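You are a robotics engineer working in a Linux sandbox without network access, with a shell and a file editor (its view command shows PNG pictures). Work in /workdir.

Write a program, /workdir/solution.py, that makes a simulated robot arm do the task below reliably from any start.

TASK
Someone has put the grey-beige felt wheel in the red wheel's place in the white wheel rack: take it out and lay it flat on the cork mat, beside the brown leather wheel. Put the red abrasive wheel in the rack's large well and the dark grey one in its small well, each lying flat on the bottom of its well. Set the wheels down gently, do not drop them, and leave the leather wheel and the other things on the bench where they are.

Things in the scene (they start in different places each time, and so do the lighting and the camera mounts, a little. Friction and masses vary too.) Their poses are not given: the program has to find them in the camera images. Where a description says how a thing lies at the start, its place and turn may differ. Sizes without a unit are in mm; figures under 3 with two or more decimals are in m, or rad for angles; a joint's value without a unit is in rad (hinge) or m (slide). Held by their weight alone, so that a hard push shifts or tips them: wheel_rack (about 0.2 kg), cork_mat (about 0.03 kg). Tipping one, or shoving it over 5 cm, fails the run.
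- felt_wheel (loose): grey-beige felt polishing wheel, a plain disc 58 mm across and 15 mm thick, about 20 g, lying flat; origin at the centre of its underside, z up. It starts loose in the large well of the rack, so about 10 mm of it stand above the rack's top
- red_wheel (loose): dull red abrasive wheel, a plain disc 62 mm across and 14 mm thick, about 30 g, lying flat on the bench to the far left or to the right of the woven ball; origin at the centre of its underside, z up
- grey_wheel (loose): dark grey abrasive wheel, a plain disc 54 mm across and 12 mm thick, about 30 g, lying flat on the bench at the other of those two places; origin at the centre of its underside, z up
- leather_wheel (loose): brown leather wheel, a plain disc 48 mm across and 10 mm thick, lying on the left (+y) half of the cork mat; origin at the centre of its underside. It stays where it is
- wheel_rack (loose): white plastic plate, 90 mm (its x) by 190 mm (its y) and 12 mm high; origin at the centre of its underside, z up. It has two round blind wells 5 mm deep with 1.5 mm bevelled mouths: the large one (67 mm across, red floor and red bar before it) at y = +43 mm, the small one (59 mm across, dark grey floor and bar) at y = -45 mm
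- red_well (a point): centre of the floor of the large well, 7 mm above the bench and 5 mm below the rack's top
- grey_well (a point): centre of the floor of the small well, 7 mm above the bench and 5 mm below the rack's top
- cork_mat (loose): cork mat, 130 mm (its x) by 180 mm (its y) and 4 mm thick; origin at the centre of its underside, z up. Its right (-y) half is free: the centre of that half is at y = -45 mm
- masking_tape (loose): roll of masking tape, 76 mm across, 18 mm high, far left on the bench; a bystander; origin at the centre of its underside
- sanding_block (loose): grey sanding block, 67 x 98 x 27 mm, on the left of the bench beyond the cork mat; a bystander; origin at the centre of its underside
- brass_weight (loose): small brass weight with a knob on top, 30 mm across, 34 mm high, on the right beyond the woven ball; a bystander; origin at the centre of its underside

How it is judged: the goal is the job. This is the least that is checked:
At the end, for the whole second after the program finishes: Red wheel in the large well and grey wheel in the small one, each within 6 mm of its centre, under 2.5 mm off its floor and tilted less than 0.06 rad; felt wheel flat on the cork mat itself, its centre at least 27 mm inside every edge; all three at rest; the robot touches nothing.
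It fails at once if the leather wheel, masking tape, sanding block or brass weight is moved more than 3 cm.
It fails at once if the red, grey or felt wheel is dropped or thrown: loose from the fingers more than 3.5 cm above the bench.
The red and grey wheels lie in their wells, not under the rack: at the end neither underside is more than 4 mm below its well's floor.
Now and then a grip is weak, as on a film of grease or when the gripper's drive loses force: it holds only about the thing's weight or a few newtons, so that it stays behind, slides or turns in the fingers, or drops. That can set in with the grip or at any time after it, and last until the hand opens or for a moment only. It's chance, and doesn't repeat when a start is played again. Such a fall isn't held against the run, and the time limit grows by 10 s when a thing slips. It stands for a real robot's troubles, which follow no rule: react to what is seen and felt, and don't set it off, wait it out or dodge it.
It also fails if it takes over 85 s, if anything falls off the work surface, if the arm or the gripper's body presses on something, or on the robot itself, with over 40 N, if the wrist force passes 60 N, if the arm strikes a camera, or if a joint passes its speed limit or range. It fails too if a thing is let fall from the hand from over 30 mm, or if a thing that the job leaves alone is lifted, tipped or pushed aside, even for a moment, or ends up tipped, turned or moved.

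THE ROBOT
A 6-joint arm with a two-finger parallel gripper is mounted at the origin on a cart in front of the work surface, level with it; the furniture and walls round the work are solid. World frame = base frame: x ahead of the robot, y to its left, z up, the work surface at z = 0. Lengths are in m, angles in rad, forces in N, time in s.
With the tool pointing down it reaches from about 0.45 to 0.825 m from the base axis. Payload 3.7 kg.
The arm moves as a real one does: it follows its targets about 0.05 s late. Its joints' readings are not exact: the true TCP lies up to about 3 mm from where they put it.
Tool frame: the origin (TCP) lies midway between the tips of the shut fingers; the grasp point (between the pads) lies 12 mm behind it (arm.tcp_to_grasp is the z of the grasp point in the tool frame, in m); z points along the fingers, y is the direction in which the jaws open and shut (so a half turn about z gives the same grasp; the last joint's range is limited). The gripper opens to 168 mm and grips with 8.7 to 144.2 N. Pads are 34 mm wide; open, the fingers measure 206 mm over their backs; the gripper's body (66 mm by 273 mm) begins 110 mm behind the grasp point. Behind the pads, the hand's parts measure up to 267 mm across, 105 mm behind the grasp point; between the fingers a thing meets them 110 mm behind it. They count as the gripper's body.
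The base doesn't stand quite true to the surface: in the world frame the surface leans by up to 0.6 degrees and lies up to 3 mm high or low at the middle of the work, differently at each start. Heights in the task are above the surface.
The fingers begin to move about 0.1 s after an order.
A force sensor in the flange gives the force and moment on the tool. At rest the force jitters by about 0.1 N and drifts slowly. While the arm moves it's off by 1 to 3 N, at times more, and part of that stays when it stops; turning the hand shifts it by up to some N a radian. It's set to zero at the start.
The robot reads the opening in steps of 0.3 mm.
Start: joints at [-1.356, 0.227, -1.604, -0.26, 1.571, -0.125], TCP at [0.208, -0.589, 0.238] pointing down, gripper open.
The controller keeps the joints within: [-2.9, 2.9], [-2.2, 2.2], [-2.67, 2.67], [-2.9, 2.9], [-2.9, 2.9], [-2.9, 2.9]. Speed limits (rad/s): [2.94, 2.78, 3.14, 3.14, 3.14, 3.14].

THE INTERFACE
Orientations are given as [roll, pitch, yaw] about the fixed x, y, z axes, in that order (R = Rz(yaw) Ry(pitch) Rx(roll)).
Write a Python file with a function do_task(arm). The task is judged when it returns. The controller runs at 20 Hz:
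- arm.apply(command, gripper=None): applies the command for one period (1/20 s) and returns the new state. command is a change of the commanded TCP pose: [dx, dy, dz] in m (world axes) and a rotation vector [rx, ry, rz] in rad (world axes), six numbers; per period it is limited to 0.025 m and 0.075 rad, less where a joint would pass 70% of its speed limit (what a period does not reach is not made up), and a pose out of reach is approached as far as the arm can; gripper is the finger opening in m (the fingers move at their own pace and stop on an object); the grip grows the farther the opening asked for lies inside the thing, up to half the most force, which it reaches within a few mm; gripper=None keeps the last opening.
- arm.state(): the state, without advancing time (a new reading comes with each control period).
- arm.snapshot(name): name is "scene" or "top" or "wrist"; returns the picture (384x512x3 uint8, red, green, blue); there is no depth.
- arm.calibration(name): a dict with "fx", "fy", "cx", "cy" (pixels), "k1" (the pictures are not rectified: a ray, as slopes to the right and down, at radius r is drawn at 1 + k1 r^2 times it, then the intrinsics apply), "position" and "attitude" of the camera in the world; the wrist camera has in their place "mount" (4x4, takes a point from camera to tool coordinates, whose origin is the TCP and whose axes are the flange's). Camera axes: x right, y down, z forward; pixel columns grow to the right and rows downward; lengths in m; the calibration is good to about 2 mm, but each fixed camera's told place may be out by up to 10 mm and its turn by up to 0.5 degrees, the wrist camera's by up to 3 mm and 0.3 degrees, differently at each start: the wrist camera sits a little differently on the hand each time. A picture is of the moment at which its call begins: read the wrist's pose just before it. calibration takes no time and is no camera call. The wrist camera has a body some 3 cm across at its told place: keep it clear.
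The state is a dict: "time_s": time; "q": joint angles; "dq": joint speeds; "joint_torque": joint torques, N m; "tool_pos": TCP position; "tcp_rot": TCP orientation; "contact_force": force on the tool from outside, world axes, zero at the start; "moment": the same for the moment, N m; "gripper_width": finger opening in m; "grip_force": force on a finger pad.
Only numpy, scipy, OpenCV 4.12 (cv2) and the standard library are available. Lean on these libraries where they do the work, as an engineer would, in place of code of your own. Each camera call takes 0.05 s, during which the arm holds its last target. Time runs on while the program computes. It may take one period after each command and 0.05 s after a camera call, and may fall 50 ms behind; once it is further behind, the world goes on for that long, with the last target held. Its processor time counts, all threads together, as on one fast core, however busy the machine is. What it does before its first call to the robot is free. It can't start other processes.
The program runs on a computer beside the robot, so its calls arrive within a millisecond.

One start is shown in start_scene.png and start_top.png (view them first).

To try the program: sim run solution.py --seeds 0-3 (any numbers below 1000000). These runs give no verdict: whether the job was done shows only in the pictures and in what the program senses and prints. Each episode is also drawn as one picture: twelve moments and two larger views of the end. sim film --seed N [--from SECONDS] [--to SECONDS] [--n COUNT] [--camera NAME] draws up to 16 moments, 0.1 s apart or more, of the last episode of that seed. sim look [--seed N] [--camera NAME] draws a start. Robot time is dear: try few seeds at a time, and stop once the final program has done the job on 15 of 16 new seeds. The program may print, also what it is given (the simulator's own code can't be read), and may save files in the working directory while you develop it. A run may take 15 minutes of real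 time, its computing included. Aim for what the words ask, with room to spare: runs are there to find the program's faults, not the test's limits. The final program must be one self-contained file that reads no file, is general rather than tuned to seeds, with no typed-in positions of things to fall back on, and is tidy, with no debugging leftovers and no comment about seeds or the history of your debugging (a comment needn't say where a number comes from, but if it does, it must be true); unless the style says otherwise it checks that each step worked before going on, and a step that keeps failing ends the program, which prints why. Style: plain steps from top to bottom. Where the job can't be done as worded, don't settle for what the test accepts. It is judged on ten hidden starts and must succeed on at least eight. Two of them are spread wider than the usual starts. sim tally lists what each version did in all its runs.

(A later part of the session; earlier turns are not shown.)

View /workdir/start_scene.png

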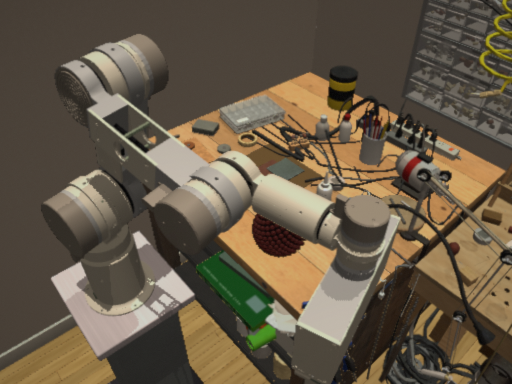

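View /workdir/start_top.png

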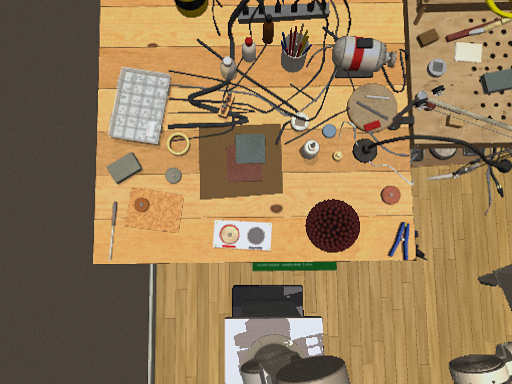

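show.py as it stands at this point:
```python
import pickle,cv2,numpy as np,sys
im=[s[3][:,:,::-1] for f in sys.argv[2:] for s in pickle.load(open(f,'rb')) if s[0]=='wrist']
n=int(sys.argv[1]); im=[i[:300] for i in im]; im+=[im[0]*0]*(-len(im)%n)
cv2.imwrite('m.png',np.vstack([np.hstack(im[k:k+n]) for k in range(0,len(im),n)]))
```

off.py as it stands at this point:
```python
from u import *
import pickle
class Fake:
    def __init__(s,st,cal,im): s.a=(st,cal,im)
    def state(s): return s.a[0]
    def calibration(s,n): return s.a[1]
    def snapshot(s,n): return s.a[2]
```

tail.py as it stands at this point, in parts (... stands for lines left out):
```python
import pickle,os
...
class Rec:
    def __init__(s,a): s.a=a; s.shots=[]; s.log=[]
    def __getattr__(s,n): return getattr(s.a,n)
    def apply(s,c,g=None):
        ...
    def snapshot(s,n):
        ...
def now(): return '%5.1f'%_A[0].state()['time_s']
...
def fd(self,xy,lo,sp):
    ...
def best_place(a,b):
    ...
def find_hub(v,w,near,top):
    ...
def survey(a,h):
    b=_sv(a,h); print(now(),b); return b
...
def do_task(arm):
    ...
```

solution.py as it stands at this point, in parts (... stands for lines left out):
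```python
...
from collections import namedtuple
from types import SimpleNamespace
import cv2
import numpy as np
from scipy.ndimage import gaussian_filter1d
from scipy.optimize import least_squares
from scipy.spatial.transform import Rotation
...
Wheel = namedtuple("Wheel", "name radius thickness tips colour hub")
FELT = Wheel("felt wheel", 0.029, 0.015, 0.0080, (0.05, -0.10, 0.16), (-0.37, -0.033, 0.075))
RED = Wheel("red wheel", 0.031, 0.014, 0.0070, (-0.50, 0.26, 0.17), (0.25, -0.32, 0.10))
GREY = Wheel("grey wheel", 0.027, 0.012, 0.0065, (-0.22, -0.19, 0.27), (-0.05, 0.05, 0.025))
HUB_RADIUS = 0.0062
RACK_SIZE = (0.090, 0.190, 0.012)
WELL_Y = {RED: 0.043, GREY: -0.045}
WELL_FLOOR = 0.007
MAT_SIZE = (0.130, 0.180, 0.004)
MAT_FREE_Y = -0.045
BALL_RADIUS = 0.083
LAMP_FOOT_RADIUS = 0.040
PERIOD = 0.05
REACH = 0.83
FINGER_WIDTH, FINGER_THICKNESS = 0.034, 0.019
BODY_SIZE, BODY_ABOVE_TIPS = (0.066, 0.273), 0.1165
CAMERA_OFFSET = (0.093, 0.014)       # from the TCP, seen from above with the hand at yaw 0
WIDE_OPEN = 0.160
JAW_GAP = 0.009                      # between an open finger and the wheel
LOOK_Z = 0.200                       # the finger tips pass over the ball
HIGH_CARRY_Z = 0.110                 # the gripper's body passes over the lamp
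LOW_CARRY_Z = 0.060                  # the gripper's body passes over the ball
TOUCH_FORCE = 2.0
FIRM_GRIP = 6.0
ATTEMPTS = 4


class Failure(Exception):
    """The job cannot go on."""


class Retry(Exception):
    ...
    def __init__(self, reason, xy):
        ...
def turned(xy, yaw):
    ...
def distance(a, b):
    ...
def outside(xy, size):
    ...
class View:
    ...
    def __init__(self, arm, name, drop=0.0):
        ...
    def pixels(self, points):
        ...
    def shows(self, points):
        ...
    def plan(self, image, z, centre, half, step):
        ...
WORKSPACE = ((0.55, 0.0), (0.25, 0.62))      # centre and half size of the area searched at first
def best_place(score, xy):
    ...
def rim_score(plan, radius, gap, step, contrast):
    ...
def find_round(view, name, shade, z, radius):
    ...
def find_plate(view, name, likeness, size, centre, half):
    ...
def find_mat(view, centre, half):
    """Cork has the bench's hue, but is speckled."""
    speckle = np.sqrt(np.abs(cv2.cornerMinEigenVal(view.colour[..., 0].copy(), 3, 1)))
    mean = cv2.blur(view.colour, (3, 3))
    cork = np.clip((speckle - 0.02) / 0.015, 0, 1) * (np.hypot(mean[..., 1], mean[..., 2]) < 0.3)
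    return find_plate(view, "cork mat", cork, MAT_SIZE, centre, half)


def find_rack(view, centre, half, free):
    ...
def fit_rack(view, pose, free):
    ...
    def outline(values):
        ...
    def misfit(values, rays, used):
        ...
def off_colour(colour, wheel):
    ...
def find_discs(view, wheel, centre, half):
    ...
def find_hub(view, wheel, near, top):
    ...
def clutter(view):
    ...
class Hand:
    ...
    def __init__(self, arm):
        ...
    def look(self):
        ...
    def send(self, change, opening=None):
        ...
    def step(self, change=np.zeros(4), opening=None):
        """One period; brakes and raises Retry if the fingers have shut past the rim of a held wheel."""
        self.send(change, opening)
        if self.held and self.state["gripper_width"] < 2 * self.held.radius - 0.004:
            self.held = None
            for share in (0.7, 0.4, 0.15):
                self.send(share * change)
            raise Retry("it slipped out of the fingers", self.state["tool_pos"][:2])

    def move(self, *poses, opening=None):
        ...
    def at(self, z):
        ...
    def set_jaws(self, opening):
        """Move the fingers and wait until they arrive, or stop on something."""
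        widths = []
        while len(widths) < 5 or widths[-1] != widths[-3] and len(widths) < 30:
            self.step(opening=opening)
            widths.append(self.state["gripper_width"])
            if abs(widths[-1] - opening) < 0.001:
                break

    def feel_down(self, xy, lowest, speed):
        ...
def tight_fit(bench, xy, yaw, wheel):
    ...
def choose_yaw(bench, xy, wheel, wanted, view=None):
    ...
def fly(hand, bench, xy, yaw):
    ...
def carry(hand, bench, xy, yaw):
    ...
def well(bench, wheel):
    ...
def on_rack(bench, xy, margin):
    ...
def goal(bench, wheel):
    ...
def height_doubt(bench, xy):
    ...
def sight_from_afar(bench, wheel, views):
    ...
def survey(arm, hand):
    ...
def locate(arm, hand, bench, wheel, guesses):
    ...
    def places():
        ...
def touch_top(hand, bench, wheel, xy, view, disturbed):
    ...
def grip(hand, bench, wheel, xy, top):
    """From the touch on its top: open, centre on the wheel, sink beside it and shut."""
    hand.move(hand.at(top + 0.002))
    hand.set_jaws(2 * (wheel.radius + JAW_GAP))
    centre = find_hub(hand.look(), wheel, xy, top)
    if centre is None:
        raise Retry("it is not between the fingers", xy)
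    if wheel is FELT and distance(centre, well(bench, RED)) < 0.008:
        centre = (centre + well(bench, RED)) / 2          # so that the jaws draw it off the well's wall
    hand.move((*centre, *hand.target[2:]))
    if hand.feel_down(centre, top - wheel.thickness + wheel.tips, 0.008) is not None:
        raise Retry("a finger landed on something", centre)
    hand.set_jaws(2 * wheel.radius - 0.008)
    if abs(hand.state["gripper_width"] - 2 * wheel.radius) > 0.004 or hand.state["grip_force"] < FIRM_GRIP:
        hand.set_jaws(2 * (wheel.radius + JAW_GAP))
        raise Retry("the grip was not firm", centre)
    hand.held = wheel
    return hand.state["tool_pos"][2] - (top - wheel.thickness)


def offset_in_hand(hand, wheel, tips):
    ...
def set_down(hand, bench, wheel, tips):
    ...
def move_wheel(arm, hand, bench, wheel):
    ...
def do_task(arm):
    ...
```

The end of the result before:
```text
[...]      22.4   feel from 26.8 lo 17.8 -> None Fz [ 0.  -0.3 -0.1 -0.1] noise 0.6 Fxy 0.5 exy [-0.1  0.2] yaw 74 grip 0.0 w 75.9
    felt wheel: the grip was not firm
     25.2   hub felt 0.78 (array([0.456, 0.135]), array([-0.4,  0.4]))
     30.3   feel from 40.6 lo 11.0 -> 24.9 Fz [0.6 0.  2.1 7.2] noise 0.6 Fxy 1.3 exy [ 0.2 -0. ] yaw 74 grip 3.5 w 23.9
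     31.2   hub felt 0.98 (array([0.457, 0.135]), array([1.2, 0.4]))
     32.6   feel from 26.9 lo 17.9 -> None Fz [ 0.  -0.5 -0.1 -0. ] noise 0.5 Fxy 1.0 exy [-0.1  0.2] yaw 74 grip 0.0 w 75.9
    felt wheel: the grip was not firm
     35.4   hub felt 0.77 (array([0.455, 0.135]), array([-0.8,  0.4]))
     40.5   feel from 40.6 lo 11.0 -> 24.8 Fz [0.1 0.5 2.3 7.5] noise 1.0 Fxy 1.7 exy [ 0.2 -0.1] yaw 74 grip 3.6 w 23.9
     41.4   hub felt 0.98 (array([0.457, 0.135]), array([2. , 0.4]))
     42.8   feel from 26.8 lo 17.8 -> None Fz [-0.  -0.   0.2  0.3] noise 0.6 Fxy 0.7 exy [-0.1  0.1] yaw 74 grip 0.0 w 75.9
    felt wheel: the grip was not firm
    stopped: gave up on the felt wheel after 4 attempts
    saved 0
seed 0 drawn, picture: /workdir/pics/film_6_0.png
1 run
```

```bash
cd /workdir; python3 -c "
import pickle
for s in pickle.load(open('d/l_0.pk','rb')):
    if 9.7<s['time_s']<13: print(round(s['time_s'],2),round(s['gripper_width']*1e3,1),round(s['grip_force'],1),s['contact_force'].round(1),s['tool_pos'].round(4))"
```

```text
9.73 23.9 3.9 [ -9.6 -15.4   7.8] [0.4566 0.1347 0.0248]
9.78 23.9 2.8 [ -9.4 -15.6   5.4] [0.4566 0.1347 0.0248]
9.83 23.9 0.9 [ -6.9 -15.2   2.3] [0.4565 0.1347 0.0249]
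9.88 23.9 0.0 [ -8.2 -15.4  -0.7] [0.4558 0.1346 0.025 ]
9.93 23.9 0.0 [ -8.9 -14.9  -0.3] [0.4556 0.1346 0.0257]
9.98 23.9 0.0 [ -8.4 -14.9  -0. ] [0.4562 0.1346 0.0269]
10.03 23.9 0.0 [ -8.1 -14.2  -0.4] [0.4567 0.1347 0.0276]
10.08 23.9 0.0 [ -8.1 -14.2  -0.5] [0.4569 0.1347 0.0278]
10.13 23.9 0.0 [ -7.9 -14.6  -0.5] [0.4569 0.1347 0.0277]
10.18 27.2 0.0 [ -8.  -14.4  -0.6] [0.4568 0.1347 0.0277]
10.23 33.6 0.0 [ -8.1 -14.5  -0.3] [0.4568 0.1347 0.0277]
10.28 41.0 0.0 [ -7.9 -14.4  -0.5] [0.4568 0.1347 0.0276]
10.33 48.4 0.0 [ -7.9 -14.5  -0.4] [0.4568 0.1347 0.0276]
10.38 56.1 0.0 [ -8.3 -14.6  -0.2] [0.4568 0.1347 0.0275]
10.43 64.2 0.0 [ -7.9 -14.7  -0.4] [0.4567 0.1347 0.0275]
10.48 71.2 0.0 [ -7.7 -14.4  -0.3] [0.4567 0.1347 0.0274]
10.53 74.3 0.0 [ -7.9 -14.4  -0.4] [0.4567 0.1347 0.0274]
10.58 75.3 0.0 [ -7.9 -14.5  -0.4] [0.4567 0.1347 0.0274]
10.68 75.9 0.0 [ -7.8 -14.3  -0.2] [0.4567 0.1347 0.0274]
10.73 75.9 0.0 [ -8.  -14.5  -0.6] [0.4567 0.1347 0.0274]
10.78 75.9 0.0 [ -8.1 -14.6  -0.1] [0.4567 0.1347 0.0274]
10.83 75.9 0.0 [ -8.1 -14.6  -0.1] [0.4567 0.1345 0.0274]
10.88 75.9 0.0 [ -8.  -14.3   0.3] [0.4567 0.1344 0.0273]
10.93 75.9 0.0 [ -7.9 -14.6  -0.7] [0.4566 0.1343 0.0272]
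10.98 75.9 0.0 [ -7.6 -14.4  -0.2] [0.4566 0.1342 0.0272]
11.03 75.9 0.0 [ -7.8 -14.6  -0. ] [0.4566 0.1342 0.0271]
11.08 75.9 0.0 [ -7.9 -14.9  -0.7] [0.4565 0.1342 0.0266]
11.13 75.9 0.0 [ -8.1 -15.2  -0.4] [0.4563 0.1342 0.026 ]
11.18 75.9 0.0 [ -8.2 -14.6  -0.9] [0.4561 0.1341 0.0255]
11.23 75.9 0.0 [ -8.2 -14.3  -0.6] [0.456  0.1341 0.0249]
11.28 75.9 0.0 [ -8.4 -14.9  -0.6] [0.456  0.1341 0.0245]
11.33 75.9 0.0 [ -8.6 -14.8  -0.5] [0.456  0.1341 0.024 ]
11.38 75.9 0.0 [ -8.7 -14.7  -0.2] [0.4561 0.1341 0.0236]
11.43 75.9 0.0 [ -8.  -14.3  -0.5] [0.4561 0.1341 0.0232]
11.48 75.9 0.0 [ -8.2 -14.5  -0.8] [0.4562 0.1341 0.0228]
11.53 75.9 0.0 [ -8.2 -14.6   0.3] [0.4562 0.1341 0.0225]
11.58 75.9 0.0 [ -7.8 -14.4  -0.3] [0.4563 0.1342 0.0221]
11.63 75.9 0.0 [ -8.2 -14.7   0.7] [0.4564 0.1342 0.0217]
11.68 75.9 0.0 [ -7.7 -14.6   0.5] [0.4563 0.1342 0.0213]
11.73 75.9 0.0 [ -7.2 -14.8   0.1] [0.4563 0.1342 0.0209]
11.78 75.9 0.0 [ -7.1 -14.8   0.1] [0.4563 0.1342 0.0205]
11.83 75.9 0.0 [ -7.7 -14.7  -0.2] [0.4563 0.1341 0.0201]
11.88 75.9 0.0 [ -7.7 -14.9  -0.2] [0.4563 0.1342 0.0197]
11.93 75.9 0.0 [ -6.8 -14.7   0. ] [0.4563 0.1342 0.0193]
11.98 75.9 0.0 [ -7.1 -14.7   0. ] [0.4563 0.1342 0.0189]
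12.03 75.9 0.0 [ -7.4 -15.2  -0.4] [0.4563 0.1342 0.0185]
12.08 75.9 0.0 [ -7.4 -14.7   0. ] [0.4562 0.1342 0.0181]
12.13 75.9 0.0 [ -7.8 -14.7  -0.7] [0.456  0.1342 0.0178]
12.18 72.6 0.0 [ -7.5 -14.6  -0. ] [0.456  0.1343 0.0177]
12.23 66.2 0.0 [ -7.4 -14.4  -0. ] [0.456  0.1343 0.0177]
12.28 59.1 0.0 [ -7.6 -14.7  -0.2] [0.456  0.1344 0.0177]
12.33 54.8 72.2 [ -7.5 -14.5   0.6] [0.456  0.1344 0.0178]
12.38 53.8 72.0 [ -7.7 -14.2   0.3] [0.456  0.1344 0.0177]
12.43 53.1 71.9 [ -7.9 -14.3  -0.2] [0.4559 0.1344 0.0177]
12.48 53.1 71.9 [ -7.6 -14.4   0. ] [0.456  0.1344 0.0178]
12.53 52.8 71.9 [ -7.6 -14.1  -0. ] [0.456  0.1344 0.0179]
12.58 52.8 71.8 [ -7.4 -14.4  -0.2] [0.4561 0.1345 0.0179]
12.63 52.8 71.8 [ -7.7 -14.3   0.3] [0.4561 0.1345 0.018 ]
12.68 52.8 71.8 [ -7.5 -14.4  -0.3] [0.4561 0.1345 0.0181]
12.73 52.4 71.8 [ -7.8 -14.3  -0.3] [0.4562 0.1345 0.0181]
12.78 56.1 0.0 [ -7.6 -14.4   0.1] [0.4562 0.1345 0.0181]
12.83 62.2 0.0 [ -7.5 -14.3   0.2] [0.4562 0.1345 0.0181]
12.88 69.6 0.0 [ -7.5 -14.2   0.2] [0.4562 0.1345 0.0181]
12.93 73.6 0.0 [ -7.8 -14.1  -0. ] [0.4562 0.1345 0.0181]
12.98 75.3 0.0 [ -7.6 -14.3   0.2] [0.4562 0.1345 0.0181]
```

```bash
cd /workdir; python3 - <<'E'
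s=open('solution.py').read()
s=s.replace('''FIRM_GRIP = 6.0
''','''SQUEEZE = 0.003                      # how far inside a wheel's diameter the jaws are told to shut
FIRM_GRIP = 6.0
''')
s=s.replace('''if the fingers have shut past the rim of a held wheel."""
        self.send(change, opening)
        if self.held and self.state["gripper_width"] < 2 * self.held.radius - 0.004:
''','''if the fingers have shut on nothing in place of the wheel."""
        self.send(change, opening)
        if (self.held and self.state["grip_force"] < 0.2
                and self.state["gripper_width"] < 2 * self.held.radius - SQUEEZE + 0.001):
''')
s=s.replace('''    hand.set_jaws(2 * wheel.radius - 0.008)
    if abs(hand.state["gripper_width"] - 2 * wheel.radius) > 0.004 or hand.state["grip_force"] < FIRM_GRIP:
''','''    hand.set_jaws(2 * wheel.radius - SQUEEZE)
    if hand.state["grip_force"] < FIRM_GRIP:
''')
s=s.replace('''        widths = []
        while len(widths) < 5 or widths[-1] != widths[-3] and len(widths) < 30:
            self.step(opening=opening)
            widths.append(self.state["gripper_width"])
            if abs(widths[-1] - opening) < 0.001:
                break
''','''        for tick in range(30):
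            before = self.state["gripper_width"]
            self.step(opening=opening)
            if tick >= 4 and abs(self.state["gripper_width"] - before) < 0.0005:
                break
''')
open('solution.py','w').write(s)
t=open('tail.py').read()
t=t.replace("print(now(),b)","print(now(),'rack',b.rack,'mat',b.mat,'ball',b.ball,'lamp',b.lamp)")
open('tail.py','w').write(t)
E
cat solution.py tail.py > dev.py; sim run dev.py --seeds 0
```

```text
seed 0: ran (56.03 s, 0.48 s of it while the program computed)
  peaks (forces smoothed over 0.04 s; joint_speed as a share of its limit): {'wrist_N': 9.26, 'joint_speed': 0.46}
  printed:
      4.8 rack [ 0.4444  0.0917  0.0057 -0.2375] mat [ 0.44    0.3005 -0.2793] ball [ 0.4439 -0.1888] lamp [ 0.6959 -0.3208]
      5.6   hub felt 0.78 (array([0.456, 0.135]), array([1.6, 1.2]))
      9.7   feel from 34.7 lo 18.7 -> 24.8 Fz [-0.1  1.7  6.5  9.9] noise 0.4 Fxy 2.4 exy [0.4 0. ] yaw 76 grip 5.2 w 23.9
     10.7   hub felt 0.99 (array([0.458, 0.135]), array([2. , 0.4]))
     12.1   feel from 26.8 lo 17.8 -> None Fz [ 0.  -0.5  0.  -0.3] noise 0.6 Fxy 0.8 exy [-0.  0.] yaw 76 grip 0.0 w 75.9
     14.6   hub felt 0.97 (array([0.429, 0.257]), array([1.6, 0.8]))
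     17.2   feel from 21.7 lo 6.7 -> 15.4 Fz [ 0.6  0.5  8.1 10.8] noise 0.6 Fxy 3.6 exy [-0.3 -0.1] yaw 74 grip 21.8 w 55.4
     18.5   hub felt 0.92 (array([0.427, 0.257]), array([-0.4, -0.4]))
    felt wheel: set down 0.6 mm from the centre of its place
     21.2   hub red  0.79 (array([0.628, 0.326]), array([-9.2, -3.6]))
     25.3   feel from 26.1 lo 5.4 -> 19.0 Fz [-0.6  0.1  7.7  9.3] noise 0.3 Fxy 1.8 exy [0.1 0.2] yaw 58 grip 4.8 w 23.9
     26.3   hub red  0.88 (array([0.63 , 0.328]), array([1.6, 1.2]))
     27.7   feel from 21.0 lo 12.0 -> None Fz [ 0.4  0.2 -0.4  0. ] noise 0.6 Fxy 0.6 exy [0.9 0. ] yaw 58 grip 0.0 w 80.0
     30.5   hub red  0.87 (array([0.455, 0.133]), array([ 1.2, -0.4]))
     33.2   feel from 24.2 lo 13.0 -> 17.3 Fz [ 0.2 -0.4  5.2  4.6] noise 0.4 Fxy 0.9 exy [-0.3  0.1] yaw 76 grip 56.8 w 60.5
     34.4   hub red  0.87 (array([0.456, 0.133]), array([-0.4,  0. ]))
    red wheel: set down 0.4 mm from the centre of its place
     38.5   hub grey 0.77 (array([ 0.472, -0.326]), array([-5.2,  1.6]))
     43.4   feel from 26.3 lo 1.2 -> 12.7 Fz [0.  0.3 8.  9.9] noise 0.3 Fxy 2.2 exy [-0.1 -0. ] yaw -62 grip 5.2 w 23.9
     44.4   hub grey 0.87 (array([ 0.473, -0.326]), array([ 0.4, -0.4]))
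     45.6   feel from 14.7 lo 7.2 -> None Fz [-0.1  0.2 -0.1  0.2] noise 0.5 Fxy 0.6 exy [-0.4  0.1] yaw -62 grip 0.0 w 71.9
     50.5   hub grey 0.86 (array([0.438, 0.048]), array([1.2, 0. ]))
     53.5   feel from 23.2 lo 12.0 -> 15.6 Fz [0.3 0.7 4.3 6.7] noise 0.3 Fxy 1.7 exy [ 0.5 -0.1] yaw 76 grip 50.1 w 52.1
     54.7   hub grey 0.88 (array([0.436, 0.048]), array([ 0.4, -0.4]))
    grey wheel: set down 0.6 mm from the centre of its place
    done after 54.7 s
    saved 1
seed 0 drawn, picture: /workdir/pics/film_7_0.png
1 run
```

View /workdir/pics/film_7_0.png

```bash
cd /workdir; python3 show.py 4 d/r_1.pk
```

View /workdir/m.png

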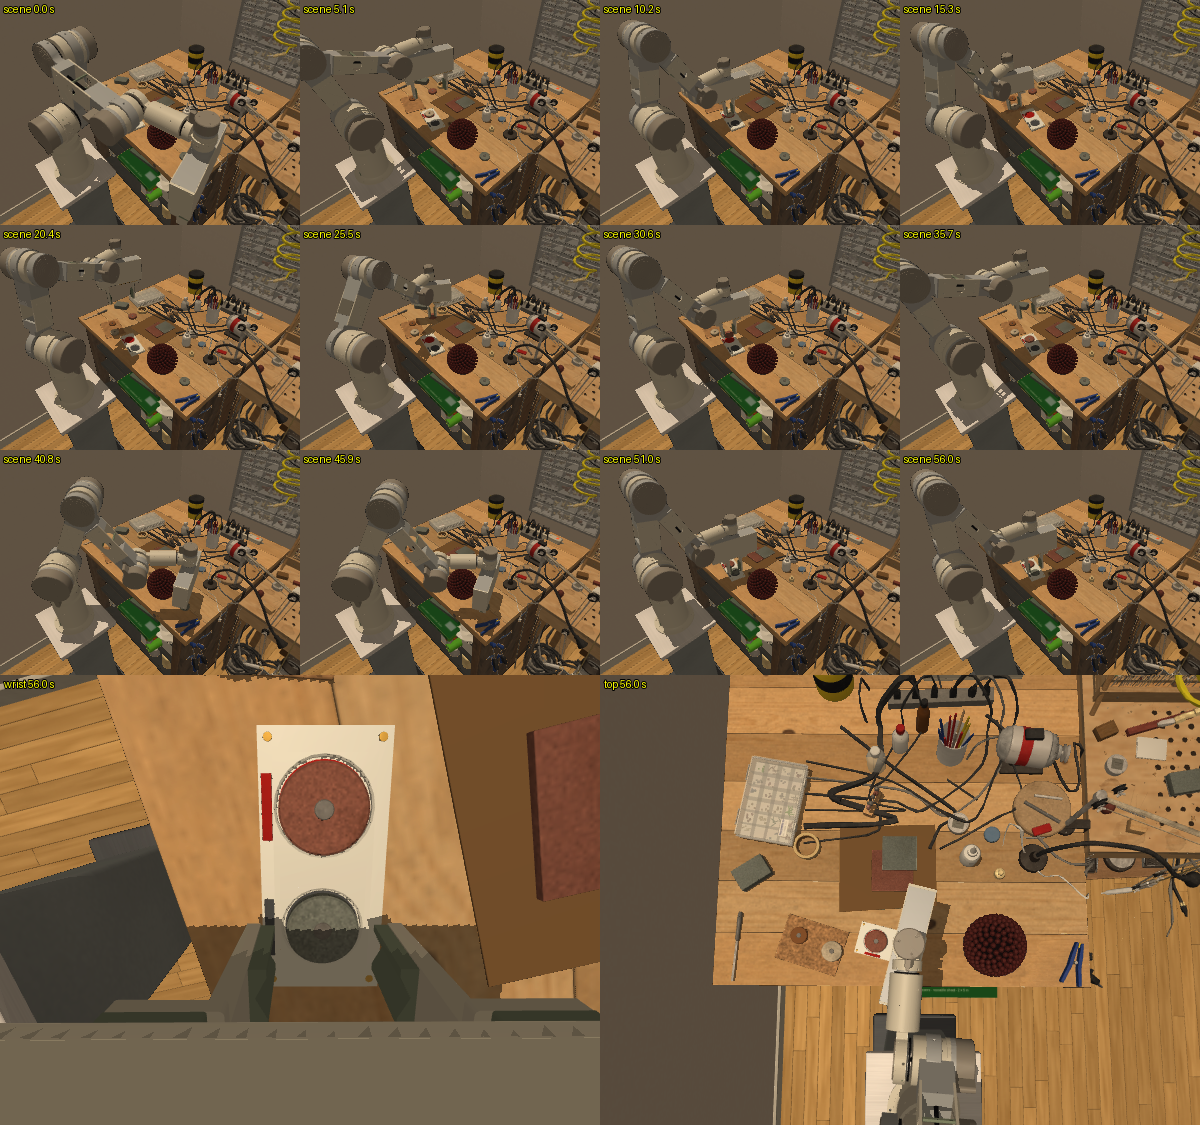

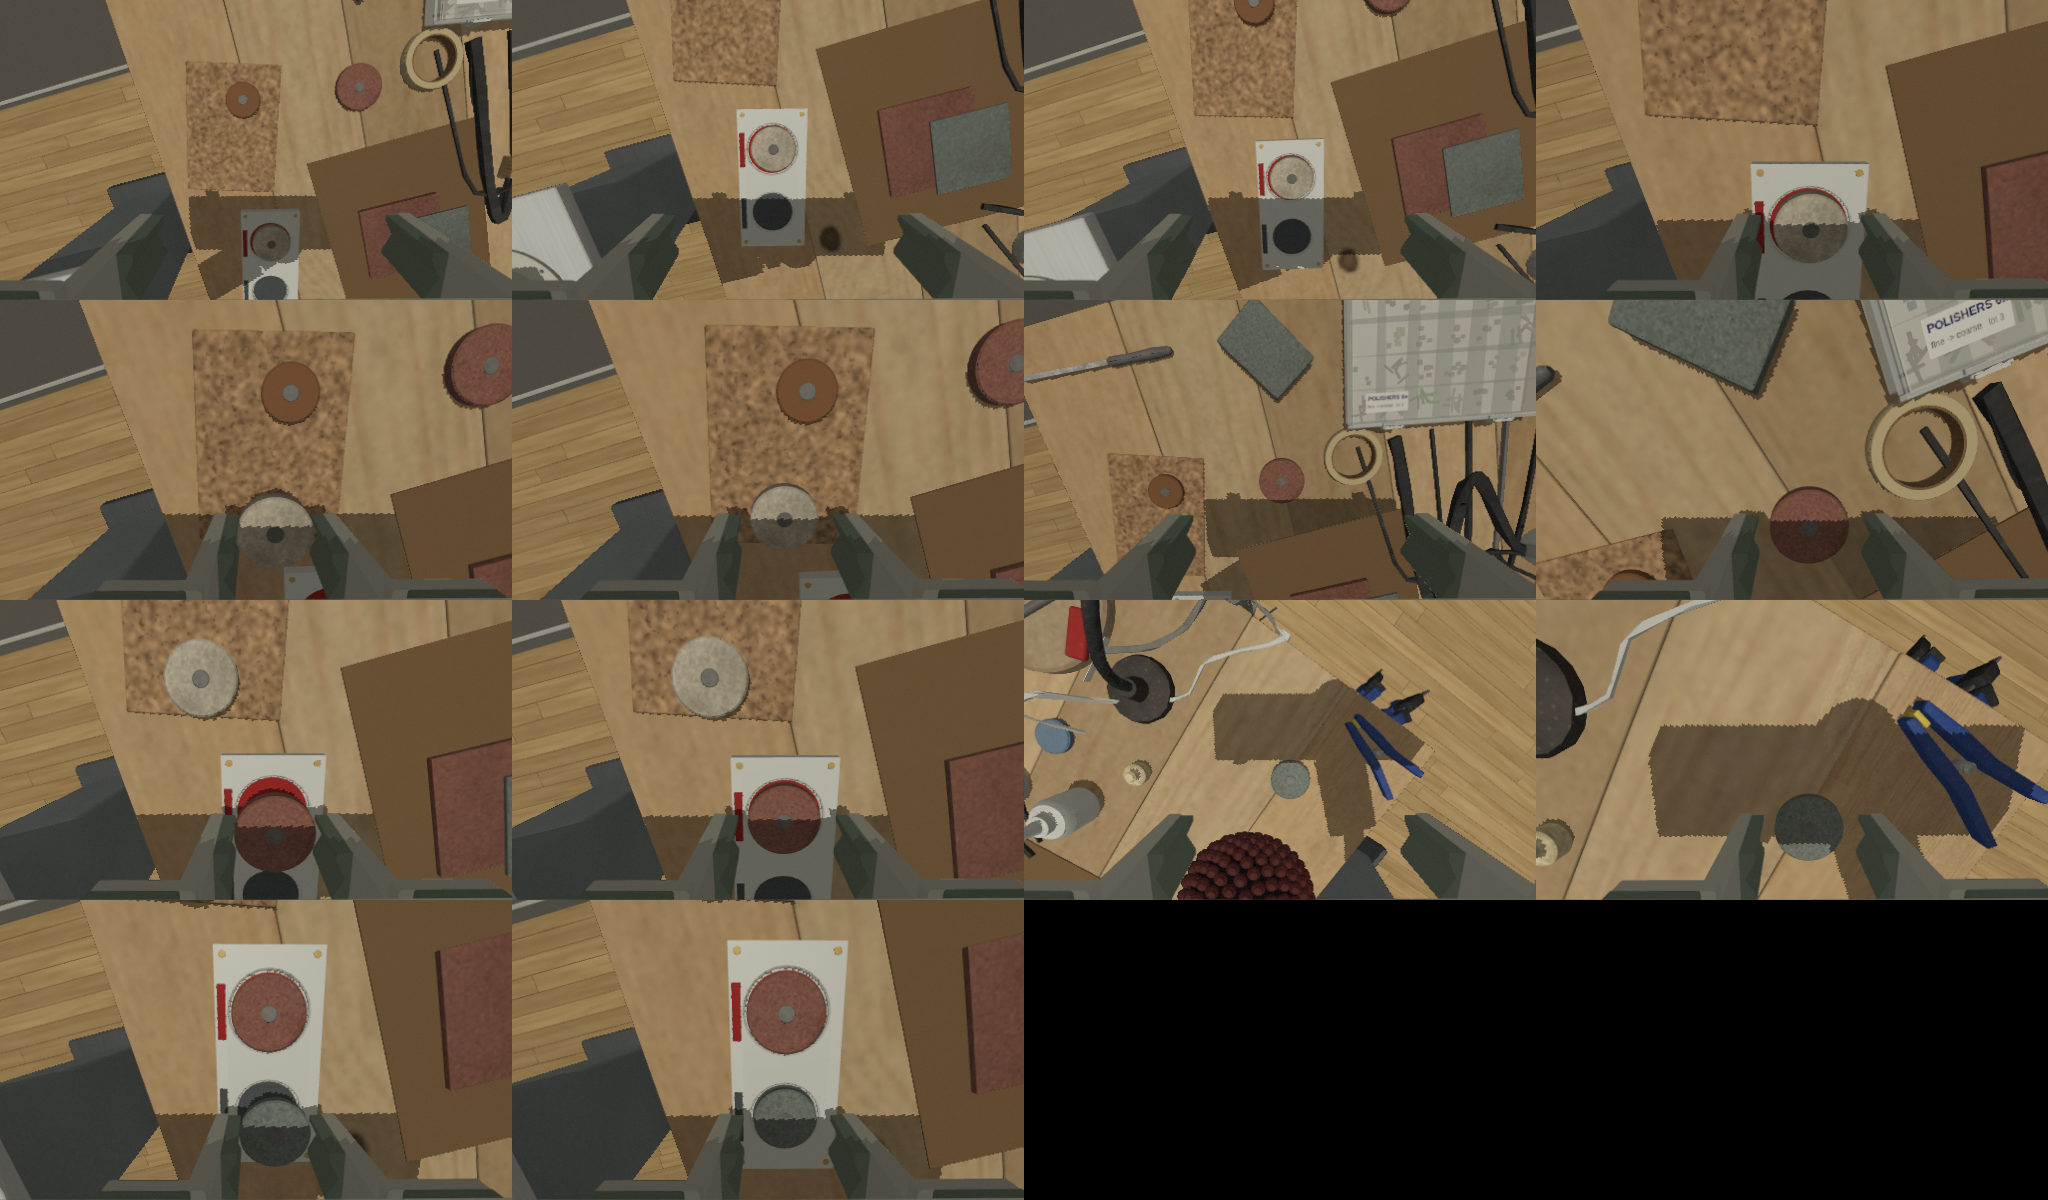

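```bash
cd /workdir; cat > t10.py <<'E'
from off import *
from solution import *
import sys
def V(s): return View(Fake(*s[1:]),s[0])
out=[]
for f in sys.argv[1:]:
    al=pickle.load(open(f,'rb')); sh=[s for s in al if s[0]=='wrist']; s=sh[2 if 'p2' in f else 0]
    v=V(s); c=v.tcp[:2]+(-.02,.07); m=find_mat(v,c,.15); print(f,m)
    speckle = np.sqrt(np.abs(cv2.cornerMinEigenVal(v.colour[..., 0].copy(), 3, 1)))
    a,xy=v.plan(s[3][:,:,::-1].copy(),.004,c,.14,.001); b,_=v.plan(np.clip(speckle/.06*255,0,255).astype(np.uint8),.004,c,.14,.001); b=np.dstack([b]*3)
    C=m[:2]+turned(np.array([[1,1],[1,-1],[-1,-1],[-1,1]])*[.065,.09],m[2])
    for i in (a,b): cv2.polylines(i,[((C-xy[0,0])/.001)[:,::-1].round().astype(np.int32)],True,(255,0,0))
    out.append(np.vstack([a,b]))
out+=[out[0]*0]*(-len(out)%7)
cv2.imwrite('m.png',np.vstack([np.hstack(out[k:k+7]) for k in range(0,len(out),7)]))
E
python3 t10.py d/r_1.pk d/p2_*.pk
```

View /workdir/m.png

```text
d/r_1.pk [ 0.4403  0.2992 -0.2793]
d/p2_0.pk [ 0.4263  0.3465 -0.1396]
d/p2_1.pk [ 0.4225  0.3867 -0.1396]
d/p2_2.pk [ 0.4424  0.3626 -0.2094]
```

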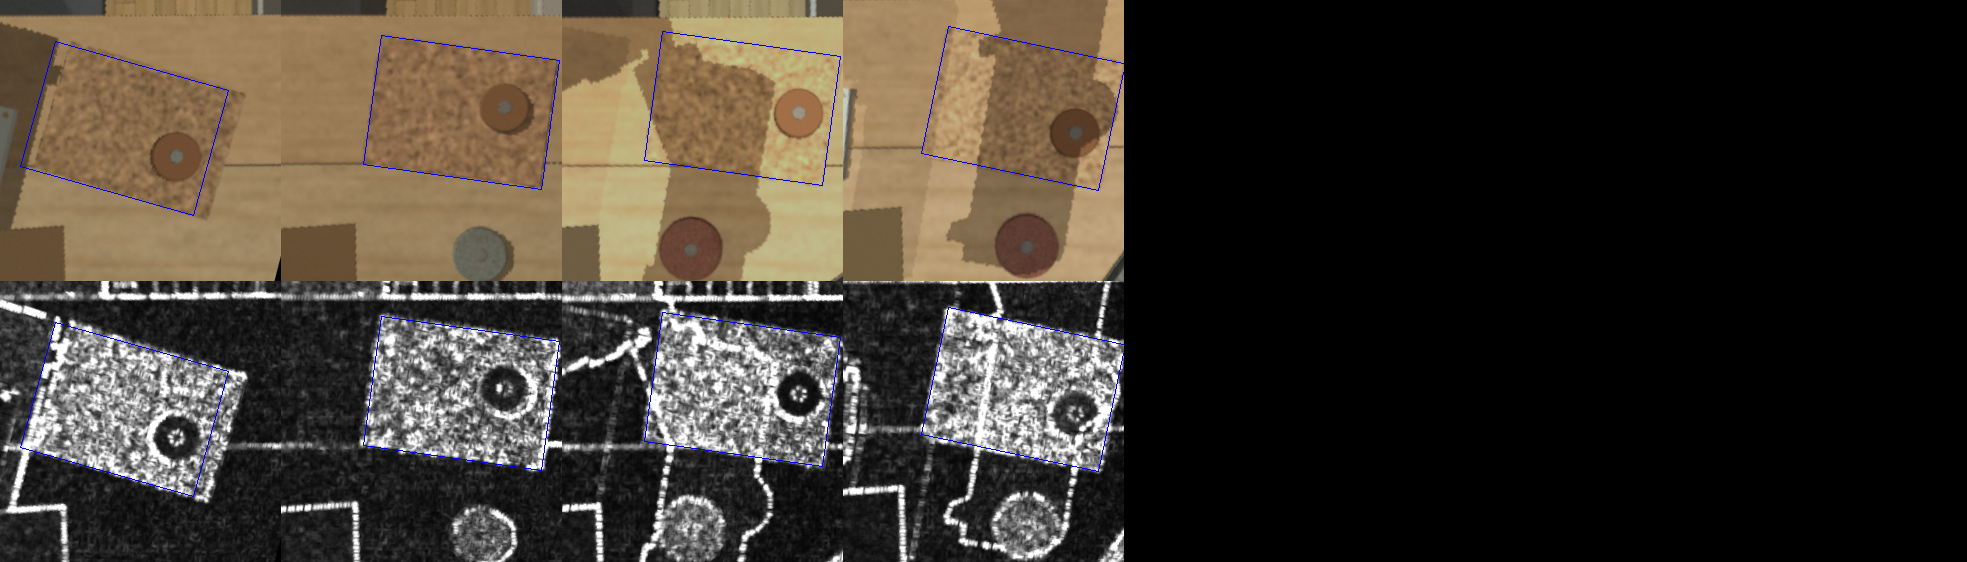

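```bash
cd /workdir; python3 - <<'E'
s=open('solution.py').read()
old=s[s.index('    """Cork has the bench'):s.index('    return find_plate(view, "cork mat"')]
new='''    """Cork has the bench's hue, but varies in every direction, unlike wood grain and shadow edges."""
    eigen = cv2.cornerEigenValsAndVecs(view.colour[..., 0].copy(), 3, 1)[..., :2]
    weak, strong = cv2.split(np.sqrt(np.abs(np.sort(eigen, axis=2))))
    mean = cv2.blur(view.colour, (3, 3))
    cork = np.clip((weak - 0.02) / 0.015, 0, 1) * (strong < 0.2) * (np.hypot(mean[..., 1], mean[..., 2]) < 0.3)
'''
s=s.replace(old,new); open('solution.py','w').write(s)
t=open('t10.py').read()
t=t.replace("speckle = np.sqrt(np.abs(cv2.cornerMinEigenVal(v.colour[..., 0].copy(), 3, 1)))","import solution as S; fp=S.find_plate; S.find_plate=lambda *a:a[2]; speckle=find_mat(v,c,.15)*.06; S.find_plate=fp; e=np.sqrt(np.abs(cv2.cornerEigenValsAndVecs(v.colour[..., 0].copy(), 3, 1)[..., :2].max(2))); print(np.percentile(v.plan(e,.004,m,.03,.002)[0],[10,50,75,90]))")
open('t10.py','w').write(t)
E
python3 t10.py d/r_1.pk d/p2_*.pk
```

View /workdir/m.png

```text
d/r_1.pk [ 0.4443  0.3152 -0.2793]
[0.0481 0.0841 0.1094 0.1547]
d/p2_0.pk [ 0.4223  0.3425 -0.1396]
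[0.0432 0.0779 0.1052 0.1344]
d/p2_1.pk [ 0.4225  0.3867 -0.1396]
[0.0588 0.0968 0.1233 0.1726]
d/p2_2.pk [ 0.4424  0.3626 -0.1396]
[0.0565 0.0893 0.1115 0.1341]
```

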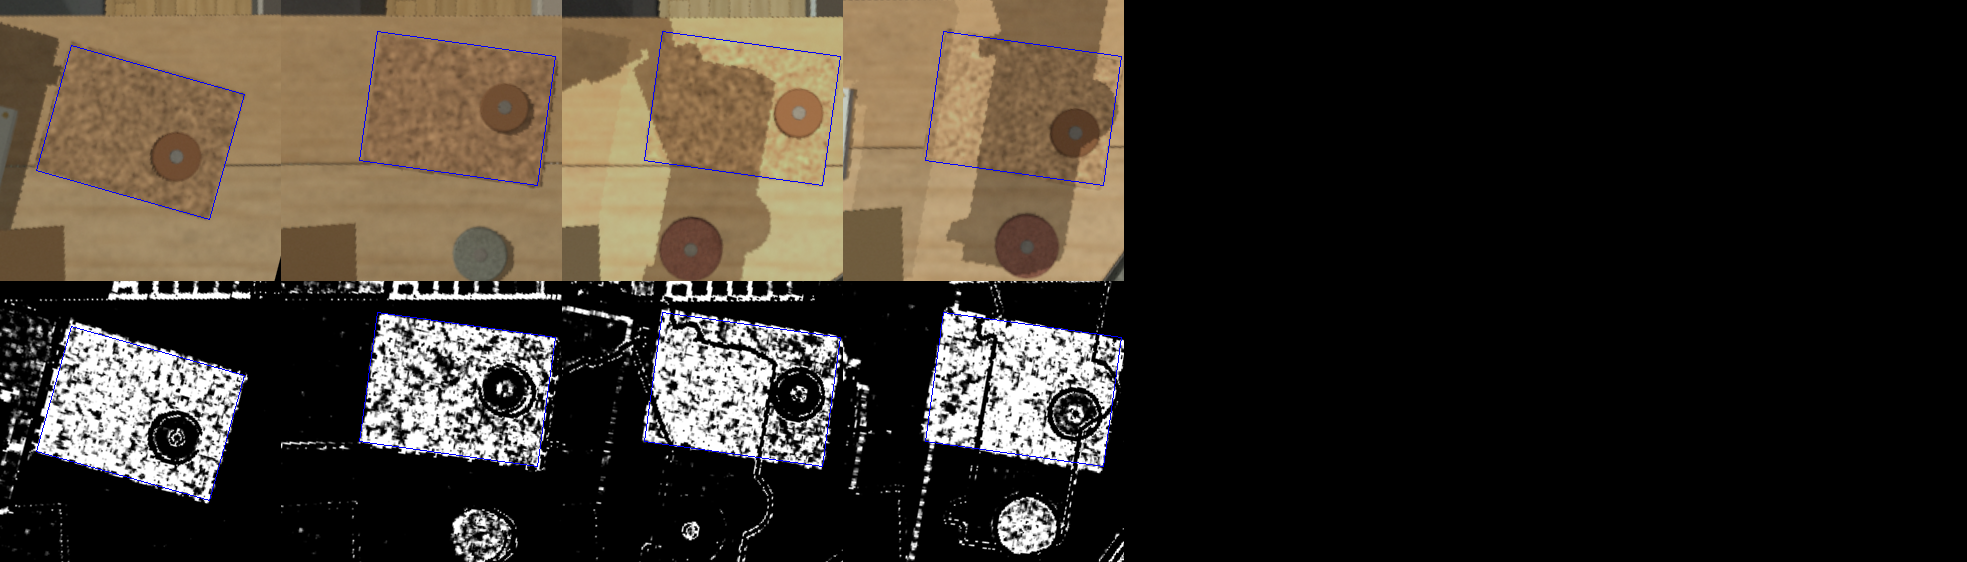

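```bash
cd /workdir; sed -i 's/but varies in every direction, unlike wood grain and shadow edges\./but varies in every direction, and less sharply than a shadow does at its edge./; s/"""Cork has the bench.s hue, but varies in every direction, and less.*/"""Cork has the hue of the bench, but is speckled; sharp edges, such as those of shadows, do not count."""/' solution.py; python3 t9.py | cut -c1-62 | head -48 | awk '{printf "%s%s",$0,(NR%2?"  ":"\n")}'; cat solution.py tail.py > dev.py; for s in 7 27 5; do sim run dev.py --seeds $s > o_$s.txt & done; wait; cat o_7.txt o_27.txt o_5.txt
```

```text
0 [ 0.45  0.09  0.   -0.25] [ 0.45  0.32 -0.28] [ 0.45 -0.19]   1 [0.48 0.08 0.   0.24] [0.44 0.34 0.14] [ 0.48 -0.16] [ 0.74 
2 [ 0.46  0.08  0.   -0.17] [ 0.46  0.4  -0.14] [ 0.48 -0.17]   3 [0.48 0.01 0.   0.05] [0.47 0.38 0.07] [ 0.47 -0.18] [ 0.73 
4 [ 0.44  0.08  0.   -0.18] [0.41 0.37 0.  ] [ 0.45 -0.17] [ 0  5 [ 0.46  0.01  0.   -0.09] [ 0.43  0.4  -0.14] [ 0.46 -0.17] 
6 [ 0.47  0.08  0.   -0.08] [0.46 0.34 0.21] [ 0.47 -0.16] [ 0  7 [ 0.44  0.19  0.   -0.12] [ 0.44  0.44 -0.14] [ 0.48 -0.16] 
8 [0.44 0.05 0.   0.17] [ 0.46  0.42 -0.14] [ 0.46 -0.17] [ 0.  9 [0.48 0.09 0.   0.13] [ 0.44  0.38 -0.28] [ 0.46 -0.18] [ 0.
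10 [ 0.46  0.09  0.   -0.15] [0.43 0.37 0.  ] [ 0.47 -0.15] [   11 [ 0.42  0.14  0.   -0.25] [0.41 0.38 0.  ] [ 0.44 -0.18] [ 
12 [ 0.46  0.02  0.   -0.19] [0.43 0.33 0.  ] [ 0.45 -0.16] [   13 [ 0.48  0.15  0.   -0.1 ] [0.52 0.39 0.21] [ 0.48 -0.18] [ 
14 [0.45 0.07 0.   0.21] [ 0.42  0.4  -0.21] [ 0.45 -0.18] [ 0  15 [ 0.47  0.05  0.   -0.22] [0.46 0.4  0.21] [ 0.46 -0.18] [ 
16 [ 0.48  0.12  0.   -0.07] [0.48 0.39 0.14] [ 0.47 -0.18] [   17 [ 0.48  0.    0.   -0.04] [ 0.55  0.38 -0.21] [ 0.48 -0.18]
18 [ 0.46  0.12  0.   -0.2 ] [0.44 0.38 0.14] [ 0.47 -0.18] [   19 [ 0.46  0.13  0.   -0.2 ] [0.44 0.39 0.  ] [ 0.46 -0.16] [ 
20 [0.45 0.05 0.   0.04] [ 0.44  0.36 -0.07] [ 0.47 -0.16] [ 0  21 [ 0.46  0.14  0.   -0.23] [0.44 0.41 0.07] [ 0.44 -0.15] [ 
22 [0.45 0.01 0.   0.06] [ 0.41  0.39 -0.28] [ 0.44 -0.17] [ 0  23 [ 0.48  0.04  0.   -0.22] [ 0.46  0.36 -0.14] [ 0.46 -0.15]
24 [ 0.45  0.04  0.   -0.  ] [0.46 0.33 0.  ] [ 0.47 -0.18] [   25 [ 0.47  0.09  0.   -0.08] [0.49 0.39 0.21] [ 0.46 -0.16] [ 
26 [0.43 0.07 0.   0.11] [ 0.44  0.41 -0.07] [ 0.46 -0.16] [ 0  27 [ 0.49  0.13  0.   -0.11] [ 0.48  0.39 -0.21] [ 0.47 -0.15]
28 [ 0.45  0.04  0.   -0.21] [0.44 0.38 0.21] [ 0.47 -0.16] [   29 [ 0.43  0.11  0.   -0.11] [0.43 0.37 0.07] [ 0.45 -0.17] [ 
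30 [0.46 0.07 0.   0.03] [0.45 0.38 0.07] [ 0.47 -0.17] [ 0.72  31 [ 0.46  0.11  0.   -0.02] [0.47 0.4  0.28] [ 0.47 -0.16] [ 
32 [ 0.46  0.2   0.   -0.08] [0.44 0.42 0.  ] [ 0.46 -0.16] [   33 [ 0.43  0.03  0.   -0.12] [ 0.42  0.39 -0.28] [ 0.44 -0.18]
34 [0.48 0.13 0.   0.1 ] [0.46 0.39 0.14] [ 0.48 -0.17] [ 0.74  35 [0.45 0.05 0.   0.22] [ 0.44  0.37 -0.21] [ 0.45 -0.17] [ 0
36 [ 0.43  0.08  0.   -0.05] [0.41 0.32 0.  ] [ 0.45 -0.19] [   37 [0.43 0.01 0.   0.08] [0.44 0.35 0.07] [ 0.45 -0.17] [ 0.69
38 [0.42 0.09 0.   0.07] [ 0.42  0.33 -0.21] [ 0.45 -0.18] [ 0  39 [ 0.46  0.14  0.   -0.08] [0.46 0.37 0.07] [ 0.48 -0.18] [ 
40 [ 0.45  0.11  0.   -0.24] [ 0.45  0.41 -0.28] [ 0.45 -0.19]  41 [0.44 0.04 0.   0.16] [0.51 0.39 0.21] [ 0.44 -0.17] [ 0.69
42 [0.44 0.16 0.   0.07] [0.44 0.4  0.21] [ 0.44 -0.16] [ 0.68  43 [0.47 0.13 0.   0.19] [0.44 0.39 0.28] [ 0.47 -0.17] [ 0.73
44 [0.44 0.08 0.   0.24] [ 0.44  0.36 -0.07] [ 0.46 -0.18] [ 0  45 [0.44 0.04 0.   0.17] [0.45 0.42 0.21] [ 0.45 -0.17] [ 0.7 
46 [0.47 0.12 0.   0.07] [0.43 0.34 0.07] [ 0.48 -0.19] [ 0.73  47 [ 0.47  0.07  0.   -0.16] [0.45 0.37 0.21] [ 0.48 -0.19] [ 
seed 7: ran (59.11 s, 0.41 s of it while the program computed)
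  peaks (forces smoothed over 0.04 s; joint_speed as a share of its limit): {'wrist_N': 7.13, 'joint_speed': 0.45}
  printed:
      4.9 rack [ 0.4096  0.1561  0.0045 -0.1323] mat [ 0.416   0.3865 -0.1396] ball [ 0.4439 -0.1864] lamp [ 0.6989 -0.3154]
      6.0   hub felt 0.92 (array([0.415, 0.2  ]), array([-0.4,  1.2]))
     10.1   feel from 33.5 lo 17.5 -> 23.5 Fz [0.4 0.1 2.9 6.4] noise 0.4 Fxy 1.1 exy [0.4 0.2] yaw 82 grip 3.2 w 23.9
     11.1   hub felt 0.96 (array([0.415, 0.201]), array([0.4, 1.2]))
     12.5   feel from 25.5 lo 16.5 -> None Fz [-0.1  0.1  0.3  0.4] noise 0.5 Fxy 0.8 exy [-0.2  0.1] yaw 82 grip 0.0 w 75.9
     15.0   hub felt 0.96 (array([0.411, 0.342]), array([0.4, 1.6]))
     17.6   feel from 21.2 lo 5.5 -> 15.3 Fz [-0.4 -0.1  5.3  8.6] noise 0.5 Fxy 2.5 exy [-0.2 -0.4] yaw 82 grip 20.3 w 55.4
     18.8   hub felt 0.97 (array([0.409, 0.341]), array([-0.4, -0.4]))
    felt wheel: set down 0.6 mm from the centre of its place
     21.4   hub red  0.79 (array([0.577, 0.407]), array([-2.8, -3.2]))
     24.8   feel from 25.0 lo 4.1 -> 19.2 Fz [-0.1  0.6  4.4  7.5] noise 0.3 Fxy 1.5 exy [ 0.2 -0.2] yaw 82 grip 3.6 w 23.9
     25.8   hub red  0.88 (array([0.578, 0.409]), array([0.4, 2. ]))
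     27.2   feel from 21.2 lo 12.2 -> None Fz [ 0.1  0.2 -0.1  0.3] noise 0.6 Fxy 0.7 exy [0.4 0. ] yaw 82 grip 0.0 w 80.0
     30.1   hub red  0.88 (array([0.415, 0.198]), array([0. , 0.4]))
     33.5   feel from 23.1 lo 11.9 -> 14.6 Fz [ 0.3 -0.   4.1  5.7] noise 0.5 Fxy 0.8 exy [0.  0.2] yaw 82 grip 4.9 w 61.8
     34.7   hub red  0.85 (array([0.419, 0.198]), array([ 2.4, -0.8]))
    red wheel: set down 2.5 mm from the centre of its place
     39.7   hub grey 0.72 (array([ 0.408, -0.296]), array([7.6, 1.2]))
     45.1   feel from 25.7 lo -0.6 -> 9.8 Fz [-0.3 -0.5  2.4  4.9] noise 0.7 Fxy 1.0 exy [ 0.5 -0.7] yaw -110 grip 2.5 w 23.9
     46.1   hub grey 0.80 (array([ 0.408, -0.296]), array([0.4, 0. ]))
     47.3   feel from 11.8 lo 4.3 -> None Fz [0.3 0.5 0.5 0.7] noise 0.3 Fxy 0.6 exy [-0.1  0.3] yaw -110 grip 0.0 w 71.9
     53.3   hub grey 0.86 (array([0.407, 0.112]), array([0.4, 0.8]))
     56.6   feel from 22.4 lo 11.2 -> 14.5 Fz [1.3 1.5 5.3 7.1] noise 1.4 Fxy 1.2 exy [0.9 0.2] yaw 82 grip 46.6 w 52.1
     57.8   hub grey 0.82 (array([0.409, 0.111]), array([ 0.4, -0.4]))
    grey wheel: set down 0.6 mm from the centre of its place
    done after 57.8 s
    saved 3
seed 7 drawn, picture: /workdir/pics/film_8_7.png
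1 run
seed 27: ran (53.59 s, 0.49 s of it while the program computed)
  peaks (forces smoothed over 0.04 s; joint_speed as a share of its limit): {'wrist_N': 9.35, 'joint_speed': 0.41}
  printed:
      4.9 rack [ 0.4605  0.0952  0.0029 -0.085 ] mat [ 0.444   0.3607 -0.1396] ball [ 0.4472 -0.1875] lamp [ 0.7022 -0.3165]
      6.0   hub felt 0.71 (array([0.466, 0.138]), array([2. , 0.4]))
      9.7   feel from 31.9 lo 15.9 -> 23.9 Fz [ 0.3  1.4  6.4 10.9] noise 0.7 Fxy 1.9 exy [0. 0.] yaw 85 grip 5.3 w 23.9
     10.7   hub felt 0.81 (array([0.466, 0.139]), array([0. , 0.8]))
     12.1   feel from 25.9 lo 16.9 -> None Fz [-0.5 -0.3  0.3  0.1] noise 0.3 Fxy 0.4 exy [0.2 0.2] yaw 85 grip 0.0 w 75.9
     14.7   hub felt 0.87 (array([0.441, 0.315]), array([2.8, 0. ]))
     17.4   feel from 21.9 lo 4.9 -> 15.0 Fz [0.2 0.4 5.1 4.3] noise 0.6 Fxy 1.1 exy [-0.2 -0. ] yaw 82 grip 21.3 w 55.4
     18.6   hub felt 0.77 (array([0.437, 0.316]), array([-0.4,  0. ]))
    felt wheel: set down 0.4 mm from the centre of its place
     21.1   hub red  0.77 (array([0.579, 0.365]), array([-3.6,  2.8]))
     24.5   feel from 25.2 lo 4.6 -> 19.1 Fz [0.1 0.  3.2 4.6] noise 0.4 Fxy 0.6 exy [-0.   0.3] yaw 85 grip 2.6 w 23.9
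     25.5   hub red  0.85 (array([0.579, 0.366]), array([0. , 1.2]))
     26.9   feel from 21.1 lo 12.1 -> None Fz [-0.3 -0.1 -0.2 -0.1] noise 0.7 Fxy 0.7 exy [-0.2 -0.4] yaw 85 grip 0.0 w 80.0
     29.7   hub red  0.86 (array([0.466, 0.139]), array([2.8, 0.4]))
     32.4   feel from 22.5 lo 11.3 -> 15.6 Fz [-0.3 -0.7  4.8  3.6] noise 0.2 Fxy 1.9 exy [-0.3  0.1] yaw 85 grip 60.1 w 60.5
     33.6   hub red  0.84 (array([0.464, 0.137]), array([-0.4,  0. ]))
    red wheel: set down 0.4 mm from the centre of its place
     37.2   hub grey 0.84 (array([ 0.567, -0.228]), array([-8.4,  1.6]))
     41.7   feel from 24.0 lo 1.8 -> 13.1 Fz [0.  0.1 5.9 5.7] noise 0.9 Fxy 2.0 exy [ 0.3 -0.4] yaw -17 grip 3.1 w 23.9
     42.7   hub grey 0.86 (array([ 0.567, -0.228]), array([0.4, 0.4]))
     43.9   feel from 15.1 lo 7.6 -> None Fz [-0.8  0.   0.   0.1] noise 0.6 Fxy 0.5 exy [-0.2  0.1] yaw -17 grip 0.0 w 71.9
     48.1   hub grey 0.82 (array([0.461, 0.05 ]), array([2.8, 0.4]))
     51.0   feel from 22.5 lo 11.3 -> 15.1 Fz [1.6 1.4 2.9 5.1] noise 1.6 Fxy 0.8 exy [ 0.5 -0.2] yaw 85 grip 48.1 w 52.1
     52.3   hub grey 0.89 (array([0.458, 0.05 ]), array([ 0.4, -0.4]))
    grey wheel: set down 0.6 mm from the centre of its place
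    done after 52.2 s
    saved 2
seed 27 drawn, picture: /workdir/pics/film_10_27.png
1 run
seed 5: ran (67.99 s, 0.44 s of it while the program computed)
  peaks (forces smoothed over 0.04 s; joint_speed as a share of its limit): {'wrist_N': 9.03, 'joint_speed': 0.52}
  printed:
      5.3 rack [ 0.4471 -0.0044 -0.0004 -0.1068] mat [ 0.424   0.3876 -0.2094] ball [ 0.4429 -0.184 ] lamp [ 0.6949 -0.313 ]
      6.3   hub felt 0.36 None
      6.3   hub felt 0.36 None
      6.3   hub felt 0.24 None
      6.3   hub felt 0.58 (array([0.431, 0.069]), array([-8. ,  3.6]))
     10.3   feel from 28.6 lo 12.6 -> 20.5 Fz [-0.7 -0.4  3.5  6.9] noise 0.9 Fxy 1.5 exy [-0.  -0.1] yaw 84 grip 3.8 w 23.9
     11.3   hub felt 0.58 (array([0.423, 0.065]), array([-8.4, -4. ]))
     12.1   feel from 22.5 lo 13.5 -> 20.2 Fz [-0.4  1.1  3.2  6.5] noise 0.8 Fxy 1.1 exy [0.4 0.2] yaw 84 grip 3.4 w 75.9
    felt wheel: a finger landed on something
     14.1   hub felt 0.55 None
     14.1   hub felt 0.53 (array([0.449, 0.038]), array([0.8, 2.4]))
     19.7   feel from 36.3 lo 6.7 -> 20.5 Fz [0.1 0.5 4.9 9.3] noise 0.8 Fxy 1.4 exy [0.2 0.2] yaw 84 grip 4.5 w 23.9
     20.7   hub felt 0.93 (array([0.449, 0.038]), array([0.8, 0.4]))
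     22.1   feel from 22.5 lo 13.5 -> None Fz [ 0.3  0.  -0.3  0. ] noise 0.7 Fxy 0.6 exy [-0.  -0.1] yaw 84 grip 0.0 w 75.9
     25.2   hub felt 0.93 (array([0.416, 0.343]), array([1.2, 0. ]))
     29.8   feel from 20.8 lo -0.8 -> 6.7 Fz [-0.   0.4  5.5  9.2] noise 0.5 Fxy 0.8 exy [-0.1  0.2] yaw 78 grip 10.1 w 57.5
     31.1   hub felt 0.88 (array([0.408, 0.342]), array([-6.8, -2. ]))
    felt wheel: set down 7.1 mm from the centre of its place
     33.6   hub red  0.75 (array([0.562, 0.336]), array([-0.8,  3.2]))
     38.2   feel from 23.0 lo 0.0 -> 16.3 Fz [-0.1  0.1  3.5  7.5] noise 0.7 Fxy 1.0 exy [-0.2  0.1] yaw 18 grip 3.4 w 23.9
     39.2   hub red  0.88 (array([0.564, 0.334]), array([ 2.4, -1.6]))
     40.7   feel from 18.3 lo 9.3 -> None Fz [0.2 0.1 0.1 0.2] noise 0.6 Fxy 0.7 exy [ 0.5 -0. ] yaw 18 grip 0.0 w 80.0
     43.7   hub red  0.86 (array([0.453, 0.038]), array([ 1.2, -0.4]))
     46.4   feel from 19.7 lo 8.5 -> 13.1 Fz [0.2 0.4 2.8 5.4] noise 0.3 Fxy 0.8 exy [-0.4  0.2] yaw 84 grip 57.2 w 60.5
     47.6   hub red  0.85 (array([0.452, 0.038]), array([-0.4,  0. ]))
    red wheel: set down 0.4 mm from the centre of its place
     51.3   hub grey 0.88 (array([ 0.536, -0.376]), array([ 6. , -5.6]))
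     56.1   feel from 21.4 lo -2.3 -> 8.2 Fz [ 0.1 -0.   7.2  7.6] noise 0.8 Fxy 0.9 exy [-0.3 -0.1] yaw -12 grip 4.0 w 23.9
     57.0   hub grey 0.92 (array([ 0.537, -0.376]), array([0.8, 0. ]))
     58.2   feel from 10.2 lo 2.7 -> None Fz [-0. -0. -0.  0.] noise 0.5 Fxy 0.3 exy [ 0.2 -0.2] yaw -12 grip 0.0 w 71.9
     62.5   hub grey 0.91 (array([ 0.445, -0.05 ]), array([1.2, 0. ]))
     65.4   feel from 19.0 lo 7.8 -> 11.5 Fz [0.2 1.  2.3 5. ] noise 0.3 Fxy 0.6 exy [ 0.5 -0.3] yaw 84 grip 48.4 w 52.1
     66.7   hub grey 0.88 (array([ 0.444, -0.05 ]), array([ 0.4, -0.4]))
    grey wheel: set down 0.6 mm from the centre of its place
    done after 66.6 s
    saved 4
seed 5 drawn, picture: /workdir/pics/film_9_5.png
1 run
```

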